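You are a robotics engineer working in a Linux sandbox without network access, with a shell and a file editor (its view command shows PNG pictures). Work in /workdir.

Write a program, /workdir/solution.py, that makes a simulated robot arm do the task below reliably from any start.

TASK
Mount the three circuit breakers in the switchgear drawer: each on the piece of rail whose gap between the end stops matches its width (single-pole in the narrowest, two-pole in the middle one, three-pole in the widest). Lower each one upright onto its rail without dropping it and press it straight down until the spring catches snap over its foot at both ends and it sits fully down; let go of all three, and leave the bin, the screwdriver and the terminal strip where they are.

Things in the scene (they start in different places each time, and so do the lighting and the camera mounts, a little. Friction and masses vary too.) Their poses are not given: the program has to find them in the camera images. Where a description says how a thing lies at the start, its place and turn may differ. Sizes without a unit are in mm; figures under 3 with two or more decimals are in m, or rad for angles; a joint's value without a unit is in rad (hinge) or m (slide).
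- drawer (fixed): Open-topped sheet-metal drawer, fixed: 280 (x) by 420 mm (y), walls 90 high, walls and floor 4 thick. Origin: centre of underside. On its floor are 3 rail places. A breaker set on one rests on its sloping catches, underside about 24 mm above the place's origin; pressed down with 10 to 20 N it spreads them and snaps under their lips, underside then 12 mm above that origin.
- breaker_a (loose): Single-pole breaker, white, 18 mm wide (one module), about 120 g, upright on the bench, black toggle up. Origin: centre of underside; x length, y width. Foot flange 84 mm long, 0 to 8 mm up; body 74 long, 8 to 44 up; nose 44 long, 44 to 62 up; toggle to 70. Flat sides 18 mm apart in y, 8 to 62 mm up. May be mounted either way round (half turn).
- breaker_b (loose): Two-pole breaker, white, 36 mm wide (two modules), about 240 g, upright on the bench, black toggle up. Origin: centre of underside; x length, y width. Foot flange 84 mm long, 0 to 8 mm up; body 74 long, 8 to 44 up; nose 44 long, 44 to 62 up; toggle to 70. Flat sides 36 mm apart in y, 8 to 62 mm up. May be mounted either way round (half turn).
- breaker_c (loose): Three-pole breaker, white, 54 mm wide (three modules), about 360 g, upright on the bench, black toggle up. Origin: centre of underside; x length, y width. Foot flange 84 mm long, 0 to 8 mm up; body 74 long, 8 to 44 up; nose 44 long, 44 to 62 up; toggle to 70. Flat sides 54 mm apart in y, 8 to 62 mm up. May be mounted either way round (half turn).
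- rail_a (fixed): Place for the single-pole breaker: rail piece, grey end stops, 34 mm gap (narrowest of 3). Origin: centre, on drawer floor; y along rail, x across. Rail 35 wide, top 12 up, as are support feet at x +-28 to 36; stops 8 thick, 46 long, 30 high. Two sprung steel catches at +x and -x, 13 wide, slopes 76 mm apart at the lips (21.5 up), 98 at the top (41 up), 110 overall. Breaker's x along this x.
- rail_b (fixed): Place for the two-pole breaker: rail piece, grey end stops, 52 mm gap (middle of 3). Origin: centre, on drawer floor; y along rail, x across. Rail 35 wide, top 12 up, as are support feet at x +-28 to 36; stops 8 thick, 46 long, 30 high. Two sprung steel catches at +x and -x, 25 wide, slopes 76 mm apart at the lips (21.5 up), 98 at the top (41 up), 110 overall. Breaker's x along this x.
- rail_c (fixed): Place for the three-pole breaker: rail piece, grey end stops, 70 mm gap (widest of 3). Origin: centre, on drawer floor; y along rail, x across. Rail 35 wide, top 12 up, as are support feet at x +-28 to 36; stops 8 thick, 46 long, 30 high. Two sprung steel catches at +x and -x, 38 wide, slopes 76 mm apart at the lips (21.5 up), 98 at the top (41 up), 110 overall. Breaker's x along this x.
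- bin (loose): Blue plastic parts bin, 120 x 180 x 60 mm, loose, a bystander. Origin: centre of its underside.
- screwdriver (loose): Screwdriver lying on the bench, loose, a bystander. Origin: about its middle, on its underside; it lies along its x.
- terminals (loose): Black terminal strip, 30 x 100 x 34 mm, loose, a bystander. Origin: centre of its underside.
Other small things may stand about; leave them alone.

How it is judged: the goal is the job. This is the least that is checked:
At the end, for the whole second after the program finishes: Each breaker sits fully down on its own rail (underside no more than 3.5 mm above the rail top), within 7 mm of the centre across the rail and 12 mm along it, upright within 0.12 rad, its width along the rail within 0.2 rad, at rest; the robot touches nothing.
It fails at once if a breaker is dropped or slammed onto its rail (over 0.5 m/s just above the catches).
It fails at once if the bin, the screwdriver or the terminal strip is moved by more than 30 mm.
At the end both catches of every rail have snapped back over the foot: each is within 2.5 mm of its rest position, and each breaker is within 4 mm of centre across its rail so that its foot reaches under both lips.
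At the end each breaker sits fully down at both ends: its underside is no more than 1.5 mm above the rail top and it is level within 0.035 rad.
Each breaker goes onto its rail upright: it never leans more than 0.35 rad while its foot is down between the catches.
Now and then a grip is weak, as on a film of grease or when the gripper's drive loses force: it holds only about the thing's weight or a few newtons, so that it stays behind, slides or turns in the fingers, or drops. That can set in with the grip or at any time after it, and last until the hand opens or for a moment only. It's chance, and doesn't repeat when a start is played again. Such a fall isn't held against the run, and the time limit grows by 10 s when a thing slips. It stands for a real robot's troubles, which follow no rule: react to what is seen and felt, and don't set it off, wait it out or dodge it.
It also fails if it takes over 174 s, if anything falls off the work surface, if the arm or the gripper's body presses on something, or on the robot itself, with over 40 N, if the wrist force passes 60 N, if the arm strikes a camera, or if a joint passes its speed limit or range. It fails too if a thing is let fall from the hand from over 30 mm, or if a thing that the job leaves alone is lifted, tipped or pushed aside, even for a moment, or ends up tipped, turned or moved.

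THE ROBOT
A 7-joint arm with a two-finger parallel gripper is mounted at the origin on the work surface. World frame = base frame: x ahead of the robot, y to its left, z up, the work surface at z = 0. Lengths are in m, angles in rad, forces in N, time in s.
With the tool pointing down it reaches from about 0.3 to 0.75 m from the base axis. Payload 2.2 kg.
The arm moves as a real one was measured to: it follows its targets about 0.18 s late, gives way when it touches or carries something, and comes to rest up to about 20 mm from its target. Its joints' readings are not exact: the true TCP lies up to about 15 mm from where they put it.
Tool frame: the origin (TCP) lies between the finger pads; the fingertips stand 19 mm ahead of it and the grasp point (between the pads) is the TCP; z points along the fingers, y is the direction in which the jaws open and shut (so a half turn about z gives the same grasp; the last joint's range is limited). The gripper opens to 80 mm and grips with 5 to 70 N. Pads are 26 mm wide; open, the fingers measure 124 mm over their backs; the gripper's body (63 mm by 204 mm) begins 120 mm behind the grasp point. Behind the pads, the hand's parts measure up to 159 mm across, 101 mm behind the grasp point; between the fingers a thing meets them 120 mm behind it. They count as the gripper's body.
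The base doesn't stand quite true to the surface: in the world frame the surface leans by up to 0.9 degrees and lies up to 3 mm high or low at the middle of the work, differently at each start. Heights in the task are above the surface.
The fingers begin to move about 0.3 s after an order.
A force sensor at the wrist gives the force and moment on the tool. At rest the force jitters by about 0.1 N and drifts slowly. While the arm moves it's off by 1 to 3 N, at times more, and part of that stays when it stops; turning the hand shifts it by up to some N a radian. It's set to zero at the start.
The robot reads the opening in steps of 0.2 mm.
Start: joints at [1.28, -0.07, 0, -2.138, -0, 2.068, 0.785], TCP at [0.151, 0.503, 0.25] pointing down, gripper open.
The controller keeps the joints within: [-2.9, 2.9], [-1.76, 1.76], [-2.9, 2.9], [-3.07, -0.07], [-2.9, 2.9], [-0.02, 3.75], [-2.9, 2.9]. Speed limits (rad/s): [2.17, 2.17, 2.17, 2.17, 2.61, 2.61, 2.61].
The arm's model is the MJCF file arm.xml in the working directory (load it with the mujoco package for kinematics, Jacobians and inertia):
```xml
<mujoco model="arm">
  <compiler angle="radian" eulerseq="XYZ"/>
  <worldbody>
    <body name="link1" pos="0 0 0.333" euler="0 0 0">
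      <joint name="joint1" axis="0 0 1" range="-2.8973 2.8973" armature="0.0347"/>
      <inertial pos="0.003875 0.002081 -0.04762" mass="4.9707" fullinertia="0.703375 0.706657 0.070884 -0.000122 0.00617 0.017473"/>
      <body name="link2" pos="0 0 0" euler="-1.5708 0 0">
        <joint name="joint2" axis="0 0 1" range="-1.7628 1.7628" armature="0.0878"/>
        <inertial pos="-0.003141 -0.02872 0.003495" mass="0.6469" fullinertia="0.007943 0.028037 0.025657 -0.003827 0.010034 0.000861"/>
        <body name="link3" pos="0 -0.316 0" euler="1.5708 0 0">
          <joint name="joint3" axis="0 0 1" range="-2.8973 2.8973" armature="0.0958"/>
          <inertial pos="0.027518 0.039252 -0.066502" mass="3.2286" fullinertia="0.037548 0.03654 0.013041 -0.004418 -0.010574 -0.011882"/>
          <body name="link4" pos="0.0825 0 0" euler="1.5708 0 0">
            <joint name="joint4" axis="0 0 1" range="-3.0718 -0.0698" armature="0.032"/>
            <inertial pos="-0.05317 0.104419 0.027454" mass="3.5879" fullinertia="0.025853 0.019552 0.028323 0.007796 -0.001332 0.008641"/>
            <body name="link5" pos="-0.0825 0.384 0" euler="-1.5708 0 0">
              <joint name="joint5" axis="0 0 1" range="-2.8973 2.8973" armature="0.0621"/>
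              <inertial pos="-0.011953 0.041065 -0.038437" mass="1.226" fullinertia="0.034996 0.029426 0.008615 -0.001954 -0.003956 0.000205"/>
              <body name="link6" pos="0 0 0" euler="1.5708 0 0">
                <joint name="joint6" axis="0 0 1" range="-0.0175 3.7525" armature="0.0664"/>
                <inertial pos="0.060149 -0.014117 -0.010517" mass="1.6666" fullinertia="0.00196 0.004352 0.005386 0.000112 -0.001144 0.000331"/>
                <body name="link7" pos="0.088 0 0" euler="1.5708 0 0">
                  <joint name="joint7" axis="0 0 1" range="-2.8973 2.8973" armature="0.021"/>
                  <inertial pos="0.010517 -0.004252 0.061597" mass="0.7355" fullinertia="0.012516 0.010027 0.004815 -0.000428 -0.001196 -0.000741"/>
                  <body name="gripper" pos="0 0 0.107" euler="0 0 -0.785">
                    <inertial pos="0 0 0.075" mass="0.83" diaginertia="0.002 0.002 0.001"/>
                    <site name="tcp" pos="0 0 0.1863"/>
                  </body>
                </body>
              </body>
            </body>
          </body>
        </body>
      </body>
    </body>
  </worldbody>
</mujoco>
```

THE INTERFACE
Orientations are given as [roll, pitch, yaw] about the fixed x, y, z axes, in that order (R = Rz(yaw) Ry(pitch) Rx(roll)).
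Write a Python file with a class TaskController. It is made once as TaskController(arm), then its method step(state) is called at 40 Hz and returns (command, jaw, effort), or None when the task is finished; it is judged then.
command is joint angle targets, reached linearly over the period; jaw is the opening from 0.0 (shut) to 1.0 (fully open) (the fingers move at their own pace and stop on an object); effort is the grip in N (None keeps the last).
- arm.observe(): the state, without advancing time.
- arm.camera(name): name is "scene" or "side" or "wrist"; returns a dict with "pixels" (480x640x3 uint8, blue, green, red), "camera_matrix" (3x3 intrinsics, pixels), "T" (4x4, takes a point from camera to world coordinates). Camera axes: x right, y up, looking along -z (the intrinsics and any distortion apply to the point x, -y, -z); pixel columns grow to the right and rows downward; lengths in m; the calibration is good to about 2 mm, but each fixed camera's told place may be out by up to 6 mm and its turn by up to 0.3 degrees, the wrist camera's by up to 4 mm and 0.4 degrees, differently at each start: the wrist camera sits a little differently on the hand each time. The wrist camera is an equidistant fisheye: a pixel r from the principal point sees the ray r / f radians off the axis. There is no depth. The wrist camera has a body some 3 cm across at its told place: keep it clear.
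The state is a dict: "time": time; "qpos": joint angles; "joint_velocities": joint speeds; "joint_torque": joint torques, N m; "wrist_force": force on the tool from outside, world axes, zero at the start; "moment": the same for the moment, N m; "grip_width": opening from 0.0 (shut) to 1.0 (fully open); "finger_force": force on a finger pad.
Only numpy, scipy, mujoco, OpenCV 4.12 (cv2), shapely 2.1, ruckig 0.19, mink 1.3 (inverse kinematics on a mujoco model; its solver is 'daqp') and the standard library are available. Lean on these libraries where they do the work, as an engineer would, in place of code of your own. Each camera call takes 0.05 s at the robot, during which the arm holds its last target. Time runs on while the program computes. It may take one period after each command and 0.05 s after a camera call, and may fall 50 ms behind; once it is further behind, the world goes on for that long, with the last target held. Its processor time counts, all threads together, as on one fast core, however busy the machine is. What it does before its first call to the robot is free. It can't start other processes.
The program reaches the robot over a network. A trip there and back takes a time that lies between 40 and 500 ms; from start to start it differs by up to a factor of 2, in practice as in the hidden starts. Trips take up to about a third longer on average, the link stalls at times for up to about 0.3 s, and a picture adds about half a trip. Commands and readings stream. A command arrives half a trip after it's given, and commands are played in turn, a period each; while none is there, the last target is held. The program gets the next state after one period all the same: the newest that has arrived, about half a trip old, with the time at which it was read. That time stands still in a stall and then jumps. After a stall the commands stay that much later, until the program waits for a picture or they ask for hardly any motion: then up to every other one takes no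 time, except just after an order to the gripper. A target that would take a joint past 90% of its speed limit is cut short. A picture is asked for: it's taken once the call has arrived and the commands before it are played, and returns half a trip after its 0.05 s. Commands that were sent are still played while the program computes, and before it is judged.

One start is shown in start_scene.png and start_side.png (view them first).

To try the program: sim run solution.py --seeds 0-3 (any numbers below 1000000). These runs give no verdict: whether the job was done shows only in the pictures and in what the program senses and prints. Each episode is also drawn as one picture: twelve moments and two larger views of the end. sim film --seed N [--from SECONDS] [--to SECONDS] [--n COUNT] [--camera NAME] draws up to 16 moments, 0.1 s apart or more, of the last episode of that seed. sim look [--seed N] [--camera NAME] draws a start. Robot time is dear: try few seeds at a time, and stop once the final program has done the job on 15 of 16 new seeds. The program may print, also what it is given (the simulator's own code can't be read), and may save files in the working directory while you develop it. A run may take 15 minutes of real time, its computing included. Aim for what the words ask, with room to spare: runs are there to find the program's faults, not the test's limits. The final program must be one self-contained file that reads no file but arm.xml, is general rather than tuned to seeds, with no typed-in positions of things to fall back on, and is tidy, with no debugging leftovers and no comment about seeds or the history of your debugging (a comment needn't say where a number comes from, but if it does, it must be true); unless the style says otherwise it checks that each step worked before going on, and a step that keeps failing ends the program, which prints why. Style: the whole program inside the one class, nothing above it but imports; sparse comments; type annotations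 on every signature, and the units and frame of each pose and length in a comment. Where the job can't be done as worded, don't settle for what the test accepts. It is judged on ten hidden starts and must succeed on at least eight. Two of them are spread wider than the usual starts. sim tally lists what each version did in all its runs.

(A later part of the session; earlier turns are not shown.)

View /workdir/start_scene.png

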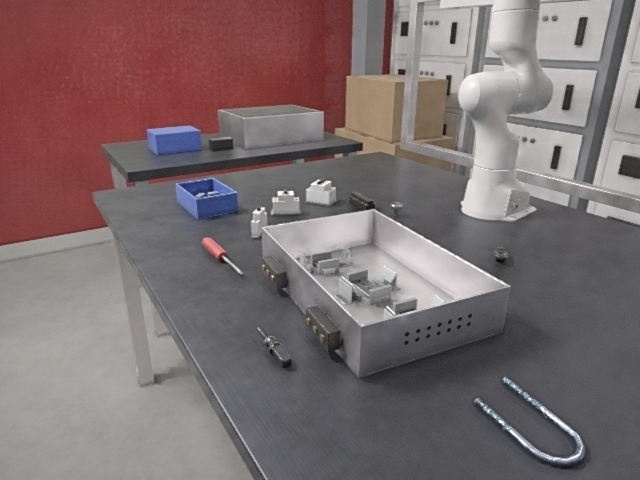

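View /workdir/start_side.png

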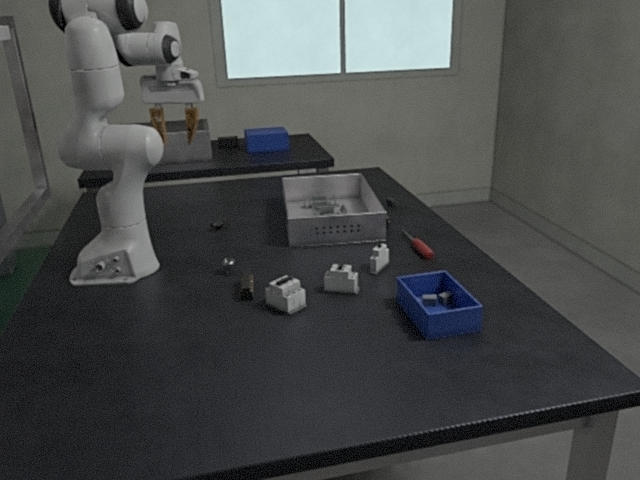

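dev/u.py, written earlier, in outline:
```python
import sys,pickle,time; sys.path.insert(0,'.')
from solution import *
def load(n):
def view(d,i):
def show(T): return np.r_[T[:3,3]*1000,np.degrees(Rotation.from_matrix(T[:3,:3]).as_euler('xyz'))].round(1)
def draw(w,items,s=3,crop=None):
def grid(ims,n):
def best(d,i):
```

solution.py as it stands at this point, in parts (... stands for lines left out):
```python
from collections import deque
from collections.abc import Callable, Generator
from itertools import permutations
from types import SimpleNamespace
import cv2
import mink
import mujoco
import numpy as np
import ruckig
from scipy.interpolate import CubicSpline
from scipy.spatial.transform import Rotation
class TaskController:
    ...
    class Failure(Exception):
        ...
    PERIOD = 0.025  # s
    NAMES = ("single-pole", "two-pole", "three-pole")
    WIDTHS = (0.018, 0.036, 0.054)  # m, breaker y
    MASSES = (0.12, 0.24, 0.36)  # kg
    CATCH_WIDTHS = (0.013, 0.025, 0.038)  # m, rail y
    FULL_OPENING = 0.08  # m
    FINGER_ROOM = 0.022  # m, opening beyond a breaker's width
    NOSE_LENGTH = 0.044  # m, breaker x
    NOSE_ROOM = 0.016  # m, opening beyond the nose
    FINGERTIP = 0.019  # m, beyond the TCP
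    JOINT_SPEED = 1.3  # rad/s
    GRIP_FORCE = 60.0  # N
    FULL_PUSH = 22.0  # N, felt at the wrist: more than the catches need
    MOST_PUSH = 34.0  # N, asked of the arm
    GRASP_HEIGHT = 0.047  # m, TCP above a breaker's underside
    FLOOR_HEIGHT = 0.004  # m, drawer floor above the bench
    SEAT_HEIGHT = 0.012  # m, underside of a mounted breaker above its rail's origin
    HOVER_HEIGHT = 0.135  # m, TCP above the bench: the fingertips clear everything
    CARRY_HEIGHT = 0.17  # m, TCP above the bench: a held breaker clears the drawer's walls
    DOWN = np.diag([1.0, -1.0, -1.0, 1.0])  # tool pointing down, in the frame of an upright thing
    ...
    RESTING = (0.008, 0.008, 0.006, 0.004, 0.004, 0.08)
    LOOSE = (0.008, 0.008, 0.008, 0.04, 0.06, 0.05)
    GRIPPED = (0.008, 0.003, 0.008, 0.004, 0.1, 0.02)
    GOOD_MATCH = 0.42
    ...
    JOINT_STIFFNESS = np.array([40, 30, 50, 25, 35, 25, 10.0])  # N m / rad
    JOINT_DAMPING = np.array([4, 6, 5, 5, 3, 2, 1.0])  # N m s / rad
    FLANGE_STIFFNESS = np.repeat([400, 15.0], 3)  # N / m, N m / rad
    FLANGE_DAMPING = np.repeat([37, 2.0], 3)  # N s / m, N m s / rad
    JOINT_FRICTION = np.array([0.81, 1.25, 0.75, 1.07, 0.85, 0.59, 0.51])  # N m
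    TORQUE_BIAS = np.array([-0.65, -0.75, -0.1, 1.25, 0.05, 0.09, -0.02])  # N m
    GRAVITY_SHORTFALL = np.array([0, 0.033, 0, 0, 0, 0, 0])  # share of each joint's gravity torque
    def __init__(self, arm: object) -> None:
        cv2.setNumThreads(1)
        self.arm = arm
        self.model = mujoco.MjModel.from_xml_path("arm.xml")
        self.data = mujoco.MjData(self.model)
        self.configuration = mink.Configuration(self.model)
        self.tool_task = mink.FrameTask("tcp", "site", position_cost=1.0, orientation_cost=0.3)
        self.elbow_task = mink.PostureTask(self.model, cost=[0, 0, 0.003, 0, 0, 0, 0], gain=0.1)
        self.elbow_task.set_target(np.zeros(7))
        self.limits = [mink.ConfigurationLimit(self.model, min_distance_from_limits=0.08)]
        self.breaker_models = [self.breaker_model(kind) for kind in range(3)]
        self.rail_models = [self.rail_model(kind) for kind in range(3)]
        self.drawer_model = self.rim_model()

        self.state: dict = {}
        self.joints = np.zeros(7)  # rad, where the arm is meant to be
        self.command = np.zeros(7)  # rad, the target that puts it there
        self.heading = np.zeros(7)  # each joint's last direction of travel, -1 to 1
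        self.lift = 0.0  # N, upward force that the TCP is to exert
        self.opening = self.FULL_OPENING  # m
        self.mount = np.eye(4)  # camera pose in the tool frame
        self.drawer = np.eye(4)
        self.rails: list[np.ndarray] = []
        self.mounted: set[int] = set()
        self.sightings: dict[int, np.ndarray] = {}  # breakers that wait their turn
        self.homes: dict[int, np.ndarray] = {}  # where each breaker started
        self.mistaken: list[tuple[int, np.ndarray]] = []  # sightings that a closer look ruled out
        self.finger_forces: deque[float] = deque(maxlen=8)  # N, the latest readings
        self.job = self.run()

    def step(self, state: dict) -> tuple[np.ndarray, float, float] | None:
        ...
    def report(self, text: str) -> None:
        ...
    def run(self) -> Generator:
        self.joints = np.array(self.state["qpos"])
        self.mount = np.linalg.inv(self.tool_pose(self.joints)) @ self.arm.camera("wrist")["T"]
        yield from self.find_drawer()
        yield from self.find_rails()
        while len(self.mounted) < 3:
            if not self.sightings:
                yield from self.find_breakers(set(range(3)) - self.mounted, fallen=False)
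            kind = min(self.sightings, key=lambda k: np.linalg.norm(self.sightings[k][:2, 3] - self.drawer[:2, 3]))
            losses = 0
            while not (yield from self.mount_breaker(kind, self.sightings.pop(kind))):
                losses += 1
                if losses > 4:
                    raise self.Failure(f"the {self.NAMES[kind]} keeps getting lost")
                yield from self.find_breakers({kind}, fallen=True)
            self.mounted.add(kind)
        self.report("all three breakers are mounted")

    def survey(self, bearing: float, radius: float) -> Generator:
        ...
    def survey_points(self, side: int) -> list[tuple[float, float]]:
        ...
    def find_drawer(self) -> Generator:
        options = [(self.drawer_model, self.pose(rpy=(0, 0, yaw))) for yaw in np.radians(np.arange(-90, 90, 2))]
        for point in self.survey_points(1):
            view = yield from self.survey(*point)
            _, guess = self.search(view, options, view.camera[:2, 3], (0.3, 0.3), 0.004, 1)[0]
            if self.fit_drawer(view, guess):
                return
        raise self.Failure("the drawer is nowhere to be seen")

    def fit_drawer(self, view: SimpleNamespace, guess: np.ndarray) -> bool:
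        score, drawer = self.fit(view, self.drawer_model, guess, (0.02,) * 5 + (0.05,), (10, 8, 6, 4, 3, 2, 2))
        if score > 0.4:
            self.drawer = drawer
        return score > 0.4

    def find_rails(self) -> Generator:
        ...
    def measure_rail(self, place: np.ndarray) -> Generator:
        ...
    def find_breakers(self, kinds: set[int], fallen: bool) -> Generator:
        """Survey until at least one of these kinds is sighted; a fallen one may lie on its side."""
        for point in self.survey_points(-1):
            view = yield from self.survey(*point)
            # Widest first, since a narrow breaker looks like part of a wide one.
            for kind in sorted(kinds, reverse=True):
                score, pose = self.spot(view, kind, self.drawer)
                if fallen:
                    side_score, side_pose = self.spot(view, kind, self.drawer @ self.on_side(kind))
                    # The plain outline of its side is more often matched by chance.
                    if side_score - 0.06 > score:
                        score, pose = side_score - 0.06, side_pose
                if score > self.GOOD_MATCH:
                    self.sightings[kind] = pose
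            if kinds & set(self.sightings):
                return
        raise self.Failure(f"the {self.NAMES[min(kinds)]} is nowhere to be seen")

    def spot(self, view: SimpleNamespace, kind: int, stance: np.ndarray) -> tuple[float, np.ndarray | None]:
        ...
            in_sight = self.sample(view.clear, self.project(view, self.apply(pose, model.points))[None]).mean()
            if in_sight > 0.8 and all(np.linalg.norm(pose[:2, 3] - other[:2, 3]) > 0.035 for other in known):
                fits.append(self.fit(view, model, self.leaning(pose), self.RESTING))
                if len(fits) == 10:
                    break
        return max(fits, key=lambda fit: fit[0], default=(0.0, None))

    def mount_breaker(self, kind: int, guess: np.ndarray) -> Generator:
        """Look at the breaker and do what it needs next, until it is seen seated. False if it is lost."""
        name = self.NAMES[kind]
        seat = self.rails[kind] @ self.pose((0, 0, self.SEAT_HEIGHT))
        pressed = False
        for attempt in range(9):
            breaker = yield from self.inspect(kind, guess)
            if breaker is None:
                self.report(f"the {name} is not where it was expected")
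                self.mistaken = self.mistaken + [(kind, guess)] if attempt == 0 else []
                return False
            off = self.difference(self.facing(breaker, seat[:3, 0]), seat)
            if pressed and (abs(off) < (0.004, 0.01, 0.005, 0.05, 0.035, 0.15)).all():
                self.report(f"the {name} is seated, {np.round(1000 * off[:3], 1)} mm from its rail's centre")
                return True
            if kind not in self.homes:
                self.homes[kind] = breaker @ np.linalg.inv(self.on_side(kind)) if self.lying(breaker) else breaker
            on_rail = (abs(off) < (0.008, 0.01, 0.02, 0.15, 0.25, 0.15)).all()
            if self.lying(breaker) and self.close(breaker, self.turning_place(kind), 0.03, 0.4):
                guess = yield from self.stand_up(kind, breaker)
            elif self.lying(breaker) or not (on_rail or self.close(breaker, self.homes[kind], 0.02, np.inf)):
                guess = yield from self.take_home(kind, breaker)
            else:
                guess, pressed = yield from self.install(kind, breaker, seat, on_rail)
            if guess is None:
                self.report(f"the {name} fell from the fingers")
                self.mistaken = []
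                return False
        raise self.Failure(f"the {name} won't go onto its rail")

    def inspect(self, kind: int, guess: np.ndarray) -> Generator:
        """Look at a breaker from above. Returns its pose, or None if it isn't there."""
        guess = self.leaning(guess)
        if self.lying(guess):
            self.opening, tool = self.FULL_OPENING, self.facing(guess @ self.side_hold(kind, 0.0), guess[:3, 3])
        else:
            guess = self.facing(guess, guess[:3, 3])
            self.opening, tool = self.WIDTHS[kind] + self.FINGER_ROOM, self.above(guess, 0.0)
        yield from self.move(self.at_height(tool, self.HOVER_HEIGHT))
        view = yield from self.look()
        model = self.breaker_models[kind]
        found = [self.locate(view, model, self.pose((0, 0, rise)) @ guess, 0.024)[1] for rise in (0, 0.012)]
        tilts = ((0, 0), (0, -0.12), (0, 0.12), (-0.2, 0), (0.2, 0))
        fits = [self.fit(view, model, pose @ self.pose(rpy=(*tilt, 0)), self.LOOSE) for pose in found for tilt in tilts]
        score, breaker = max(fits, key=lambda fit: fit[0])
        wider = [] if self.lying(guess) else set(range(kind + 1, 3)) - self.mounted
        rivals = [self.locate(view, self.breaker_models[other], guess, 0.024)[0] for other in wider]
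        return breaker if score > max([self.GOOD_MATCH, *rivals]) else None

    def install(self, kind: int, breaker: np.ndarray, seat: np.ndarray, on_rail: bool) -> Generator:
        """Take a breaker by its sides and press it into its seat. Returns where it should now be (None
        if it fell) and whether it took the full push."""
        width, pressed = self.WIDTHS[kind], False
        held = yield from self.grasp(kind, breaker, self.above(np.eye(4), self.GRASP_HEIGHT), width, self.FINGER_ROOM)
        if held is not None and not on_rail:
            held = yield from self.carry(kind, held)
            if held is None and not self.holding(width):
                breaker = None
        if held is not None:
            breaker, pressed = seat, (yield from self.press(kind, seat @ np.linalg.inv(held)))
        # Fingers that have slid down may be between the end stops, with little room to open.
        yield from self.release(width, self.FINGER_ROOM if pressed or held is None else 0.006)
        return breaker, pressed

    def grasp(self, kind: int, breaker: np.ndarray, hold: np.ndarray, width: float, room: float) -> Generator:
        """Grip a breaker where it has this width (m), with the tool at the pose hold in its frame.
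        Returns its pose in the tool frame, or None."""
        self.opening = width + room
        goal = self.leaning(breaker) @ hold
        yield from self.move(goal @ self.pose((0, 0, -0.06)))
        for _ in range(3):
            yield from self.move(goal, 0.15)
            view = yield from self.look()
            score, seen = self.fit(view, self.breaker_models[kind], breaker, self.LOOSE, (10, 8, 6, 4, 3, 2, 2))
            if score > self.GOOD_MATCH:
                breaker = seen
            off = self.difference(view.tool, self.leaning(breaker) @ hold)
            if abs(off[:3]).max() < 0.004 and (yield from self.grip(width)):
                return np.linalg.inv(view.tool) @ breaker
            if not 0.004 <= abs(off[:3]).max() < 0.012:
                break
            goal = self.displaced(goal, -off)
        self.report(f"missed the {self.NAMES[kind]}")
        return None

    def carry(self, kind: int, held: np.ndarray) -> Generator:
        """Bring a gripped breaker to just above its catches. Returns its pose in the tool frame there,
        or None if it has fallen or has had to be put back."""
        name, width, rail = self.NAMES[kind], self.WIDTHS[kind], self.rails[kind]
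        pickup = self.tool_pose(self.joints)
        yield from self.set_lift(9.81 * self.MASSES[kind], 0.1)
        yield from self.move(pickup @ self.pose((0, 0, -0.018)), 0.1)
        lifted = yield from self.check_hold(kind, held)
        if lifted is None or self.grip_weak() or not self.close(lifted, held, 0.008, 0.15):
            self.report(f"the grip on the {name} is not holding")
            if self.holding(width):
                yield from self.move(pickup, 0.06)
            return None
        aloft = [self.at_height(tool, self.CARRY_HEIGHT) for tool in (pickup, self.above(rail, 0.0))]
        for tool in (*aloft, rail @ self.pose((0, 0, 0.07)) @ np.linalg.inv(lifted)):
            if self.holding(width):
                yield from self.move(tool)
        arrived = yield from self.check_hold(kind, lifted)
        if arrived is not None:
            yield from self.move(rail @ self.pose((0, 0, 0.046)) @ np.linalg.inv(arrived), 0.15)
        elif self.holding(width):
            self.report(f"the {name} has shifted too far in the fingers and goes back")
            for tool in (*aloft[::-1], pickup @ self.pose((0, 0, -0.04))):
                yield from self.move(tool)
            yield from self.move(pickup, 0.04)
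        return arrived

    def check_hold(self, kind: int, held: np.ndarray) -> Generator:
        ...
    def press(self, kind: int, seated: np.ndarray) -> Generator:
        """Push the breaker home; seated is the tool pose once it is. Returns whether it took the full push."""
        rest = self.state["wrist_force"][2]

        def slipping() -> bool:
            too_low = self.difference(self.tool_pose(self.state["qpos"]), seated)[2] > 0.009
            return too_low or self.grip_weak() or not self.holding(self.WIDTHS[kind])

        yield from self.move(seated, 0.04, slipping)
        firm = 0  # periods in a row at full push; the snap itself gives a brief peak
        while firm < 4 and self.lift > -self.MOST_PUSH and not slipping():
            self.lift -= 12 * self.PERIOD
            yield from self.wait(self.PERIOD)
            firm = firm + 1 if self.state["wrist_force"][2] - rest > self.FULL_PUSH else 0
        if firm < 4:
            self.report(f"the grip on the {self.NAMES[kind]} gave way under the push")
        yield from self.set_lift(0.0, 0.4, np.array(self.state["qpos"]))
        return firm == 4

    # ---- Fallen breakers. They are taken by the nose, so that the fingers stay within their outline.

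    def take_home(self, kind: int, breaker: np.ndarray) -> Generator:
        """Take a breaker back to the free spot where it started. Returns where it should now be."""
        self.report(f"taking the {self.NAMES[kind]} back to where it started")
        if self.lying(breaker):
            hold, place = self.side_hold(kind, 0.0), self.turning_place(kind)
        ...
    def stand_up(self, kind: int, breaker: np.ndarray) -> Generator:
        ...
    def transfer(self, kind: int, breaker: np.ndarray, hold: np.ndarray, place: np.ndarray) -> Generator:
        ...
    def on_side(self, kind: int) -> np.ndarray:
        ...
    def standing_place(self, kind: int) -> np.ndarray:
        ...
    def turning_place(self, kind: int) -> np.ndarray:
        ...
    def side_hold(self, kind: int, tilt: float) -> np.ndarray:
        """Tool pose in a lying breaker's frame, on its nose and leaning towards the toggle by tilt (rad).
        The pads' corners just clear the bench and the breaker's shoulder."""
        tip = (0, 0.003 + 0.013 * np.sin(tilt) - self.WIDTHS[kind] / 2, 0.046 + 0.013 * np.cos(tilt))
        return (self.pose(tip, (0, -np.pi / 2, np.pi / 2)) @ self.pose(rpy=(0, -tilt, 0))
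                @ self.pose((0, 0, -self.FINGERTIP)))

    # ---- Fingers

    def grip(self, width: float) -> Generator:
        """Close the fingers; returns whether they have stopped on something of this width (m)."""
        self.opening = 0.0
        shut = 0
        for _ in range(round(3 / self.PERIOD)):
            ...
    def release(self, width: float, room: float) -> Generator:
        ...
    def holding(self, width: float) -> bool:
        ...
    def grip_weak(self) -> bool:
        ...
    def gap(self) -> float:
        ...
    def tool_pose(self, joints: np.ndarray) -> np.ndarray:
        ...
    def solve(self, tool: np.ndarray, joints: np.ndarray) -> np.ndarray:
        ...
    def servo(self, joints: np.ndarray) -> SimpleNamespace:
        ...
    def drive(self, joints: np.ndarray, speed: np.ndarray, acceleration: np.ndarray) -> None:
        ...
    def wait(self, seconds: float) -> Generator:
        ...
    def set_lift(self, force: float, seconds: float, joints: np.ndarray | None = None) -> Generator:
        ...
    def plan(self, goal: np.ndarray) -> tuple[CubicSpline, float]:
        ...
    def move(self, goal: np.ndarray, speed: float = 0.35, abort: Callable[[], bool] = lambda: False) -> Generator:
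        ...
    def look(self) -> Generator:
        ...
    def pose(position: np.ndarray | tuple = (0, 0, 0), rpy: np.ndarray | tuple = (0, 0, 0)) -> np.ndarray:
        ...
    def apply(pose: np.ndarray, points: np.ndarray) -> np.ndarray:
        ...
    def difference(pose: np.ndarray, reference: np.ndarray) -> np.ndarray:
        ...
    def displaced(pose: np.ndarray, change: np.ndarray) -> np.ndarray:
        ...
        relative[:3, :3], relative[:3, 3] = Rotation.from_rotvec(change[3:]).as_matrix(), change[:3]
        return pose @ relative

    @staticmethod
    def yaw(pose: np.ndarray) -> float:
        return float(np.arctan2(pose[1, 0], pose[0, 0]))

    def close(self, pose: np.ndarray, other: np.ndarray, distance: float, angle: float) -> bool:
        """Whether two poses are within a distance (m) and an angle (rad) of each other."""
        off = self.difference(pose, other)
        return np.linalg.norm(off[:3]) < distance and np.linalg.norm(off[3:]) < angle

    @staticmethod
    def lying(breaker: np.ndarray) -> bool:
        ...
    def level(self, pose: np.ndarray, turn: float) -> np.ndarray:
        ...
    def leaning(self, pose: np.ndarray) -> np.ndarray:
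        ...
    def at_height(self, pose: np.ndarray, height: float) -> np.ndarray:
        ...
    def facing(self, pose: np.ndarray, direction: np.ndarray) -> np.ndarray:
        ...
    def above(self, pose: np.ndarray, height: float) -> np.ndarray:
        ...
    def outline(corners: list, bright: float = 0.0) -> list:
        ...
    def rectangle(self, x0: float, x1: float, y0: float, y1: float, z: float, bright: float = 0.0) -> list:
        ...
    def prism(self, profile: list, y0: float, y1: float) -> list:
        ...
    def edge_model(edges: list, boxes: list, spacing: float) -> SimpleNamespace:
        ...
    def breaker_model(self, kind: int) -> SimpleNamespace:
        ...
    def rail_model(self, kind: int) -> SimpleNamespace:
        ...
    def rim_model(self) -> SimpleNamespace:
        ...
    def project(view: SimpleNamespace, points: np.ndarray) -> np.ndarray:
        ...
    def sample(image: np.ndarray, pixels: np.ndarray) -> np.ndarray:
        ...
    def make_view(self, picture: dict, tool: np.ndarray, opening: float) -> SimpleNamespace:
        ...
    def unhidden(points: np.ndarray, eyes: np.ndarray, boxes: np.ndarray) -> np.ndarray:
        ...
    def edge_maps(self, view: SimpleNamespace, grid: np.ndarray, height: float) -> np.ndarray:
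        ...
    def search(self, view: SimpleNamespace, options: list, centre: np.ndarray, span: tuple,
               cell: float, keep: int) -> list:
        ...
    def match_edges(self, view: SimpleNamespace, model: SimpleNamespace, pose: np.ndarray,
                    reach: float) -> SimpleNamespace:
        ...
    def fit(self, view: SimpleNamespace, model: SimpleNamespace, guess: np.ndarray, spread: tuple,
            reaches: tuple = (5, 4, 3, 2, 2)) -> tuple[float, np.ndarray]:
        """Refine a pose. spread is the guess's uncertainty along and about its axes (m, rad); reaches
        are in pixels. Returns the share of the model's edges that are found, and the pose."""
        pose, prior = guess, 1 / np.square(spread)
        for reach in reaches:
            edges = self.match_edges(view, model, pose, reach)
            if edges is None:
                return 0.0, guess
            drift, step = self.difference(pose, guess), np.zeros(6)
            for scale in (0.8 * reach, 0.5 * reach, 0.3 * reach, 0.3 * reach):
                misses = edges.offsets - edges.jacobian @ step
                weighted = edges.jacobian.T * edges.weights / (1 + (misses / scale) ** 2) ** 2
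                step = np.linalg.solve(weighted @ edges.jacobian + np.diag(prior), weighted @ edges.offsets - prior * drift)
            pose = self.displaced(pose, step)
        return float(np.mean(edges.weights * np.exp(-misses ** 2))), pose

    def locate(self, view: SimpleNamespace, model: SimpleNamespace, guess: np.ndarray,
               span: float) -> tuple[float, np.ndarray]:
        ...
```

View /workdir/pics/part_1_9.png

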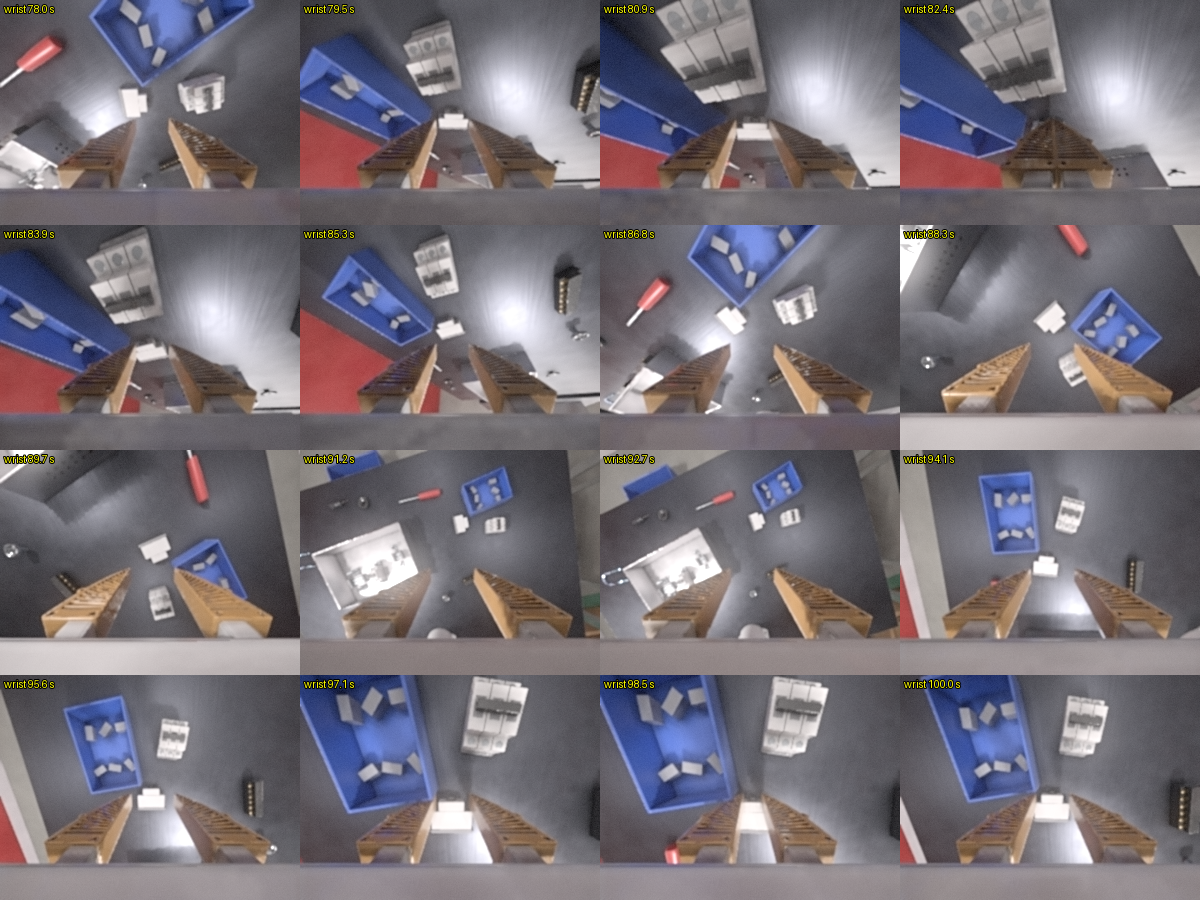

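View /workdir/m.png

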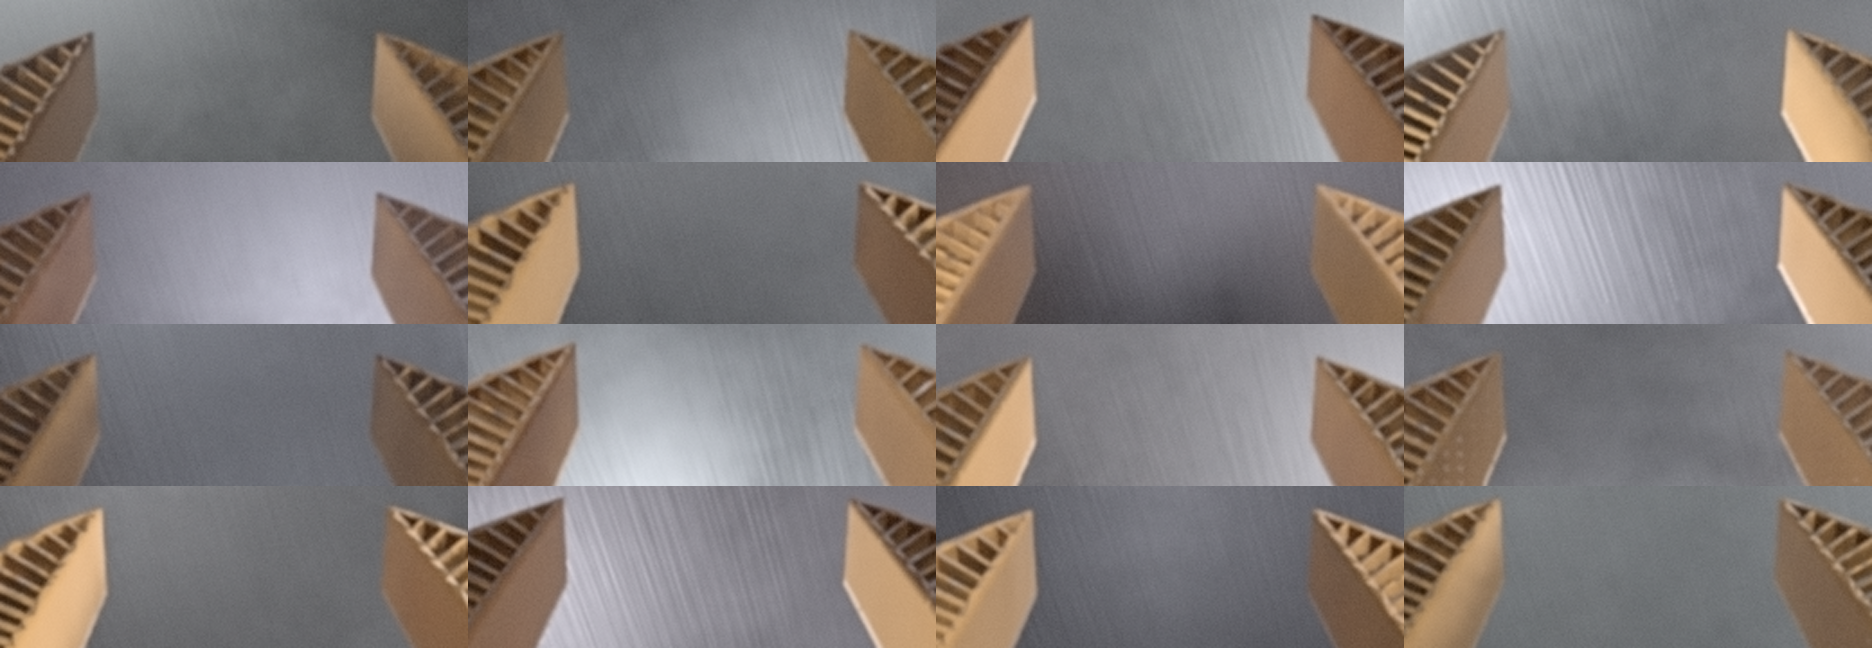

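```bash
cd /workdir; python - <<'EOF'
s=open('solution.py').read()
def between(a,b,new):
    global s
    i=s.index(a); j=s.index(b,i); s=s[:i]+new+s[j:]
def rep(a,b):
    global s
    assert a in s,a
    s=s.replace(a,b)
rep("self.mount_breaker(kind, self.sightings.pop(kind))","self.mount_breaker(kind, self.sightings.pop(kind), fallen=losses > 0)")
rep('''            view = yield from self.survey(*point)
            # Widest''','''            view = yield from self.survey(*point)
            if fallen and self.spare is None:
                self.spare = self.free_spot(view)
            # Widest''')
between("    def mount_breaker","    def inspect",'''    def mount_breaker(self, kind: int, guess: np.ndarray, fallen: bool) -> Generator:
        """Look at the breaker and do what it needs next, until it is seen seated. False if it is lost."""
        name = self.NAMES[kind]
        seat = self.rails[kind] @ self.pose((0, 0, self.SEAT_HEIGHT))
        pressed = False
        for attempt in range(8):
            breaker = yield from self.inspect(kind, guess)
            if breaker is None:
                self.report(f"the {name} is not where it was expected")
                self.mistaken = self.mistaken + [(kind, guess)] if attempt == 0 else []
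                return False
            off = self.difference(self.facing(breaker, seat[:3, 0]), seat)
            if pressed and (abs(off) < (0.004, 0.01, 0.005, 0.05, 0.035, 0.15)).all():
                self.report(f"the {name} is seated, {np.round(1000 * off[:3], 1)} mm from its place")
                return True
            on_rail = (abs(off) < (0.008, 0.01, 0.02, 0.15, 0.25, 0.15)).all()
            if on_rail or not fallen or (not self.lying(breaker) and self.close(breaker, self.spare, 0.03)):
                guess, pressed = yield from self.install(kind, breaker, seat, on_rail)
            elif self.close(breaker, self.turning_place(kind), 0.03, 0.4):
                guess = yield from self.stand_up(kind, breaker)
            else:
                guess = yield from self.retrieve(kind, breaker)
            if guess is None:
                self.report(f"the {name} fell from the fingers")
                self.mistaken = []
                return False
        raise self.Failure(f"the {name} won't go onto its rail")

''')
rep("self.opening, tool = self.FULL_OPENING, self.facing(guess @ self.side_hold(kind, 0.0), guess[:3, 3])","self.opening, tool = self.FULL_OPENING, guess @ self.nose_hold(kind, guess)")
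rep('''        tilts = ((0, 0), (0, -0.12), (0, 0.12), (-0.2, 0), (0.2, 0))
        fits = [self.fit(view, model, pose @ self.pose(rpy=(*tilt, 0)), self.LOOSE) for pose in found for tilt in tilts]
''','''        turns = [np.zeros(3), *(sign * 0.15 * axis for axis in np.eye(3) for sign in (-1, 1))]
        fits = [self.fit(view, model, pose @ self.pose(rpy=turn), self.LOOSE) for pose in found for turn in turns]
''')
rep('''        if held is not None and not on_rail:
''','''        if held is not None and not on_rail:
            self.bench = self.leaning(breaker)
''')
between("    def grasp(","    def carry(",'''    def grasp(self, kind: int, breaker: np.ndarray, hold: np.ndarray, width: float, room: float) -> Generator:
        """Grip a breaker where it has this width (m), with the tool at the pose hold in its frame.
        Returns its pose in the tool frame, or None."""
        self.opening = width + room
        hold = hold @ self.pose((0, -self.finger_centre, 0))
        # The hold on a lying breaker reaches into the bench: the fingertips stop on it.
        blocked = 0.01 if self.lying(breaker) else 0.0
        error = np.zeros(6)
        for back, speed in ((0.07, 0.35), (0.0, 0.15), (0.0, 0.1)):
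            goal = self.displaced(self.leaning(breaker) @ hold @ self.pose((0, 0, -back)), -error)
            yield from self.move(goal, speed)
            view = yield from self.look()
            model = self.breaker_models[kind]
            fits = [self.fit(view, model, start, self.LOOSE) for start in (breaker, self.locate(view, model, breaker, 0.012)[1])]
            score, seen = max(fits, key=lambda fit: fit[0])
            if score > self.GOOD_MATCH:
                breaker = seen
            miss = view.tool[:3, 3] - (self.leaning(breaker) @ hold)[:3, 3]
            if np.linalg.norm(miss[:2]) < 0.005 and -0.004 < miss[2] < 0.004 + blocked:
                yield from self.relax(0.1)
                if (yield from self.grip(width)):
                    return np.linalg.inv(view.tool) @ breaker
                break
            error = self.difference(view.tool, goal) * (not blocked)
            if np.linalg.norm(error[:3]) > 0.012:
                break
        self.report(f"missed the {self.NAMES[kind]}")
        return None

''')
rep("        aloft = [self.at_height(tool, self.CARRY_HEIGHT) for tool in (pickup,","        self.finger_centre = lifted[1, 3]\n        aloft = [self.at_height(tool, self.CARRY_HEIGHT) for tool in (pickup,")
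rep('''        yield from self.set_lift(0.0, 0.4, np.array(self.state["qpos"]))''','''        yield from self.relax(0.4)''')
between("    # ---- Fallen breakers","    # ---- Fingers",'''    # ---- Fallen breakers: taken to a free spot of the bench and, if need be, stood up there

    def free_spot(self, view: SimpleNamespace) -> np.ndarray:
        """Upright pose on a bare part of the bench, x along the line from the base, y away from the drawer."""
        cell = 0.005  # m
        axes = [centre + np.arange(-0.4, 0.4, cell) for centre in view.camera[:2, 3]]
        points = np.dstack([*np.meshgrid(*axes, indexing="ij"), np.zeros((len(axes[0]), len(axes[1])))])
        points[..., 2] = -self.apply(np.linalg.inv(self.bench), points)[..., 2]
        slope = np.linalg.norm(cv2.GaussianBlur(view.gradient, (0, 0), 1.5), axis=2)
        bare = cv2.erode(view.clear * (slope < 2.5), np.ones((5, 5)))
        room = cell * cv2.distanceTransform(self.sample(bare, self.project(view, points)), cv2.DIST_L2, 5)
        from_drawer = (abs(self.apply(np.linalg.inv(self.drawer), points)[..., :2]) - (0.14, 0.21)).max(axis=2)
        handy = (abs(np.linalg.norm(points, axis=2) - 0.53) < 0.13) & (from_drawer > 0.12)
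        merit = handy * (np.minimum(room, 0.1) - 0.01 * from_drawer)
        if merit.max() < 0.06:
            raise self.Failure("there is no free spot on which to set a fallen breaker down")
        spot = points.reshape(-1, 3)[merit.argmax()]
        place = self.leaning(self.pose(spot, (0, 0, np.arctan2(spot[1], spot[0]))))
        return place if place[:3, 1] @ (spot - self.drawer[:3, 3]) > 0 else self.facing(place, -spot)

    def retrieve(self, kind: int, breaker: np.ndarray) -> Generator:
        """Take a breaker to the free spot by its nose, which keeps the fingers within its outline."""
        self.report(f"taking the {self.NAMES[kind]} to a free spot")
        hold = self.nose_hold(kind, breaker)
        place = self.turning_place(kind) if self.lying(breaker) else self.spare
        return (yield from self.transfer(kind, breaker, hold, self.NOSE_LENGTH, 0.016, place))

    def stand_up(self, kind: int, breaker: np.ndarray) -> Generator:
        """Turn a lying breaker upright, the hand leaning away from the drawer to take it and to set it down."""
        self.report(f"standing the {self.NAMES[kind]} up")
        hold = self.lying_hold(kind, 0.025, 0.7)
        return (yield from self.transfer(kind, breaker, hold, self.BODY_LENGTH, 0.006, self.spare))

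    def transfer(self, kind: int, breaker: np.ndarray, hold: np.ndarray, width: float, room: float,
                 place: np.ndarray) -> Generator:
        """Grasp a breaker and set it down at the pose place. Returns where it should now be, None if it fell."""
        held = yield from self.grasp(kind, breaker, hold, width, room)
        if held is not None:
            goal = place @ np.linalg.inv(self.leaning(self.tool_pose(self.joints) @ held)) @ self.tool_pose(self.joints)
            yield from self.set_lift(9.81 * self.MASSES[kind], 0.1)
            aloft = [self.at_height(tool, self.CARRY_HEIGHT) for tool in (self.tool_pose(self.joints), goal)]
            near, touching = (self.pose((0, 0, height)) @ goal for height in (0.015, -0.008))
            for tool, speed in ((aloft[0], 0.25), (aloft[1], 0.35), (near, 0.3), (touching, 0.04)):
                if self.holding(width):
                    yield from self.move(tool, speed)
            yield from self.look()
            yield from self.relax(0.2)
            breaker = place if self.holding(width) else None
        yield from self.release(width, room)
        return breaker

    def on_side(self, kind: int) -> np.ndarray:
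        """Pose of a breaker lying on its side, y up, relative to one standing at the same spot."""
        return self.pose((0, 0.035, self.WIDTHS[kind] / 2), (np.pi / 2, 0, 0))

    def turning_place(self, kind: int) -> np.ndarray:
        """The breaker lying at the free spot with its toggle away from the drawer."""
        return self.spare @ self.pose(rpy=(0, 0, np.pi)) @ self.on_side(kind)

    def lying_hold(self, kind: int, along: float, tilt: float) -> np.ndarray:
        """Tool pose in a lying breaker's frame: jaws along x, fingertips at z = along (m) and just into
        the bench, the hand leaning towards the toggle by tilt (rad)."""
        tip = (0, 0.013 * np.sin(tilt) - self.WIDTHS[kind] / 2 - 0.005, along)
        return (self.pose(tip, (0, -np.pi / 2, np.pi / 2)) @ self.pose(rpy=(0, -tilt, 0))
                @ self.pose((0, 0, -self.FINGERTIP)))

    def nose_hold(self, kind: int, breaker: np.ndarray) -> np.ndarray:
        """Tool pose in the breaker's frame, pointing down with the jaws on the ends of its nose."""
        if self.lying(breaker):
            hold = self.lying_hold(kind, 0.061, 0.0)
        else:
            hold = self.pose((0, 0, 0.046 + self.FINGERTIP), (0, 0, np.pi / 2)) @ self.DOWN
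        tool = breaker @ hold
        last_joint = np.pi / 4 + np.arctan2(tool[1, 3], tool[0, 3]) - self.yaw(tool)
        return hold if np.cos(last_joint) > np.cos(2.65) else hold @ self.pose(rpy=(0, 0, np.pi))

''')
rep("    NOSE_ROOM = 0.016  # m, opening beyond the nose\n","    BODY_LENGTH = 0.074  # m, breaker x\n")
rep("        self.homes: dict[int, np.ndarray] = {}  # where each breaker started\n","        self.bench = np.eye(4)  # a pose on the bench near the breakers\n        self.spare: np.ndarray | None = None  # a free spot on the bench\n        self.finger_centre = 0.0  # m, tool y at which the camera puts the middle between the fingers\n")
rep("            self.drawer = drawer\n","            self.drawer = self.bench = drawer\n")
rep("distance: float, angle: float) -> bool","distance: float, angle: float = np.inf) -> bool")
rep("        pose, prior = guess, 1 / np.square(spread)\n","        pose, prior = guess, 1 / np.square(spread)\n        if self.lying(guess):\n            prior = prior[[0, 2, 1, 3, 5, 4]]\n")
rep("spread is the guess's uncertainty along and about its axes (m, rad); reaches\n        are in pixels.","spread is the guess's uncertainty along and about its axes, the upward one last\n        (m, rad); reaches are in pixels.")
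rep('''    def plan(''','''    def relax(self, seconds: float) -> Generator:
        """Stop pushing: take the place where the arm has come to rest as its target."""
        yield from self.set_lift(0.0, seconds, np.array(self.state["qpos"]))

    def plan(''')
open('solution.py','w').write(s)
w=open('dev/wrap.txt').read()
w=w[:w.index("            if len(s._log)%400")]+"            if st['time']>168 and not hasattr(s,'_sv'): s._sv=1; s._save()\n        return r\n"
open('dev/wrap.txt','w').write(w)
w=open('dev/drop.txt').read().replace("kind,g):","kind,g,fallen):").replace("mount_breaker(kind,g)","mount_breaker(kind,g,fallen)").replace("if kind==SKIP:","if kind in SKIP:").replace("if kind not in s._done:","if kind not in s._done and r is not None and not s.grip_weak():")
open('dev/drop.txt','w').write(w)
EOF
python - <<'EOF'
import sys; sys.path.insert(0,'dev')
from u import *
ims=[]
for n,i in [(k,8) for k in range(5,11)]+[(12,-1),(11,-1),(13,-1)]:
    d=load(n);c.bench=c.drawer;w=view(d,i);P=c.free_spot(w);print(show(P))
    im=w.px.copy();sl=np.linalg.norm(cv2.GaussianBlur(w.gradient,(0,0),1.5),axis=2);im[sl>2.5,2]=255
    a=np.linspace(0,6.28,40);cv2.polylines(im,[c.project(w,c.apply(P,np.c_[.06*np.cos(a),.06*np.sin(a),0*a])).astype(np.int32)],True,(0,255,0));ims.append(im)
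grid(ims,3)
EOF
```

View /workdir/m.png

```text
[ 326.8 -465.9    3.3   -1.1    0.7  125. ]
[ 446.8 -170.9    9.8    0.2    0.7  159.1]
[ 446.8 -170.9    5.7   -0.5    1.6  159.1]
[ 376.8 -430.9    8.7   -0.     0.4  131.2]
[ 291.1 -470.5    8.    -0.9    0.7  121.7]
[ 556.1 -115.5   15.7    0.2    0.6  168.3]
[ 606.8 -181.1   13.5    0.3    0.9  163.4]
[ 421.8 -416.1   12.    -0.3    1.1  135.4]
[ 416.8 -361.1    7.7   -0.4    0.3  139.1]
```

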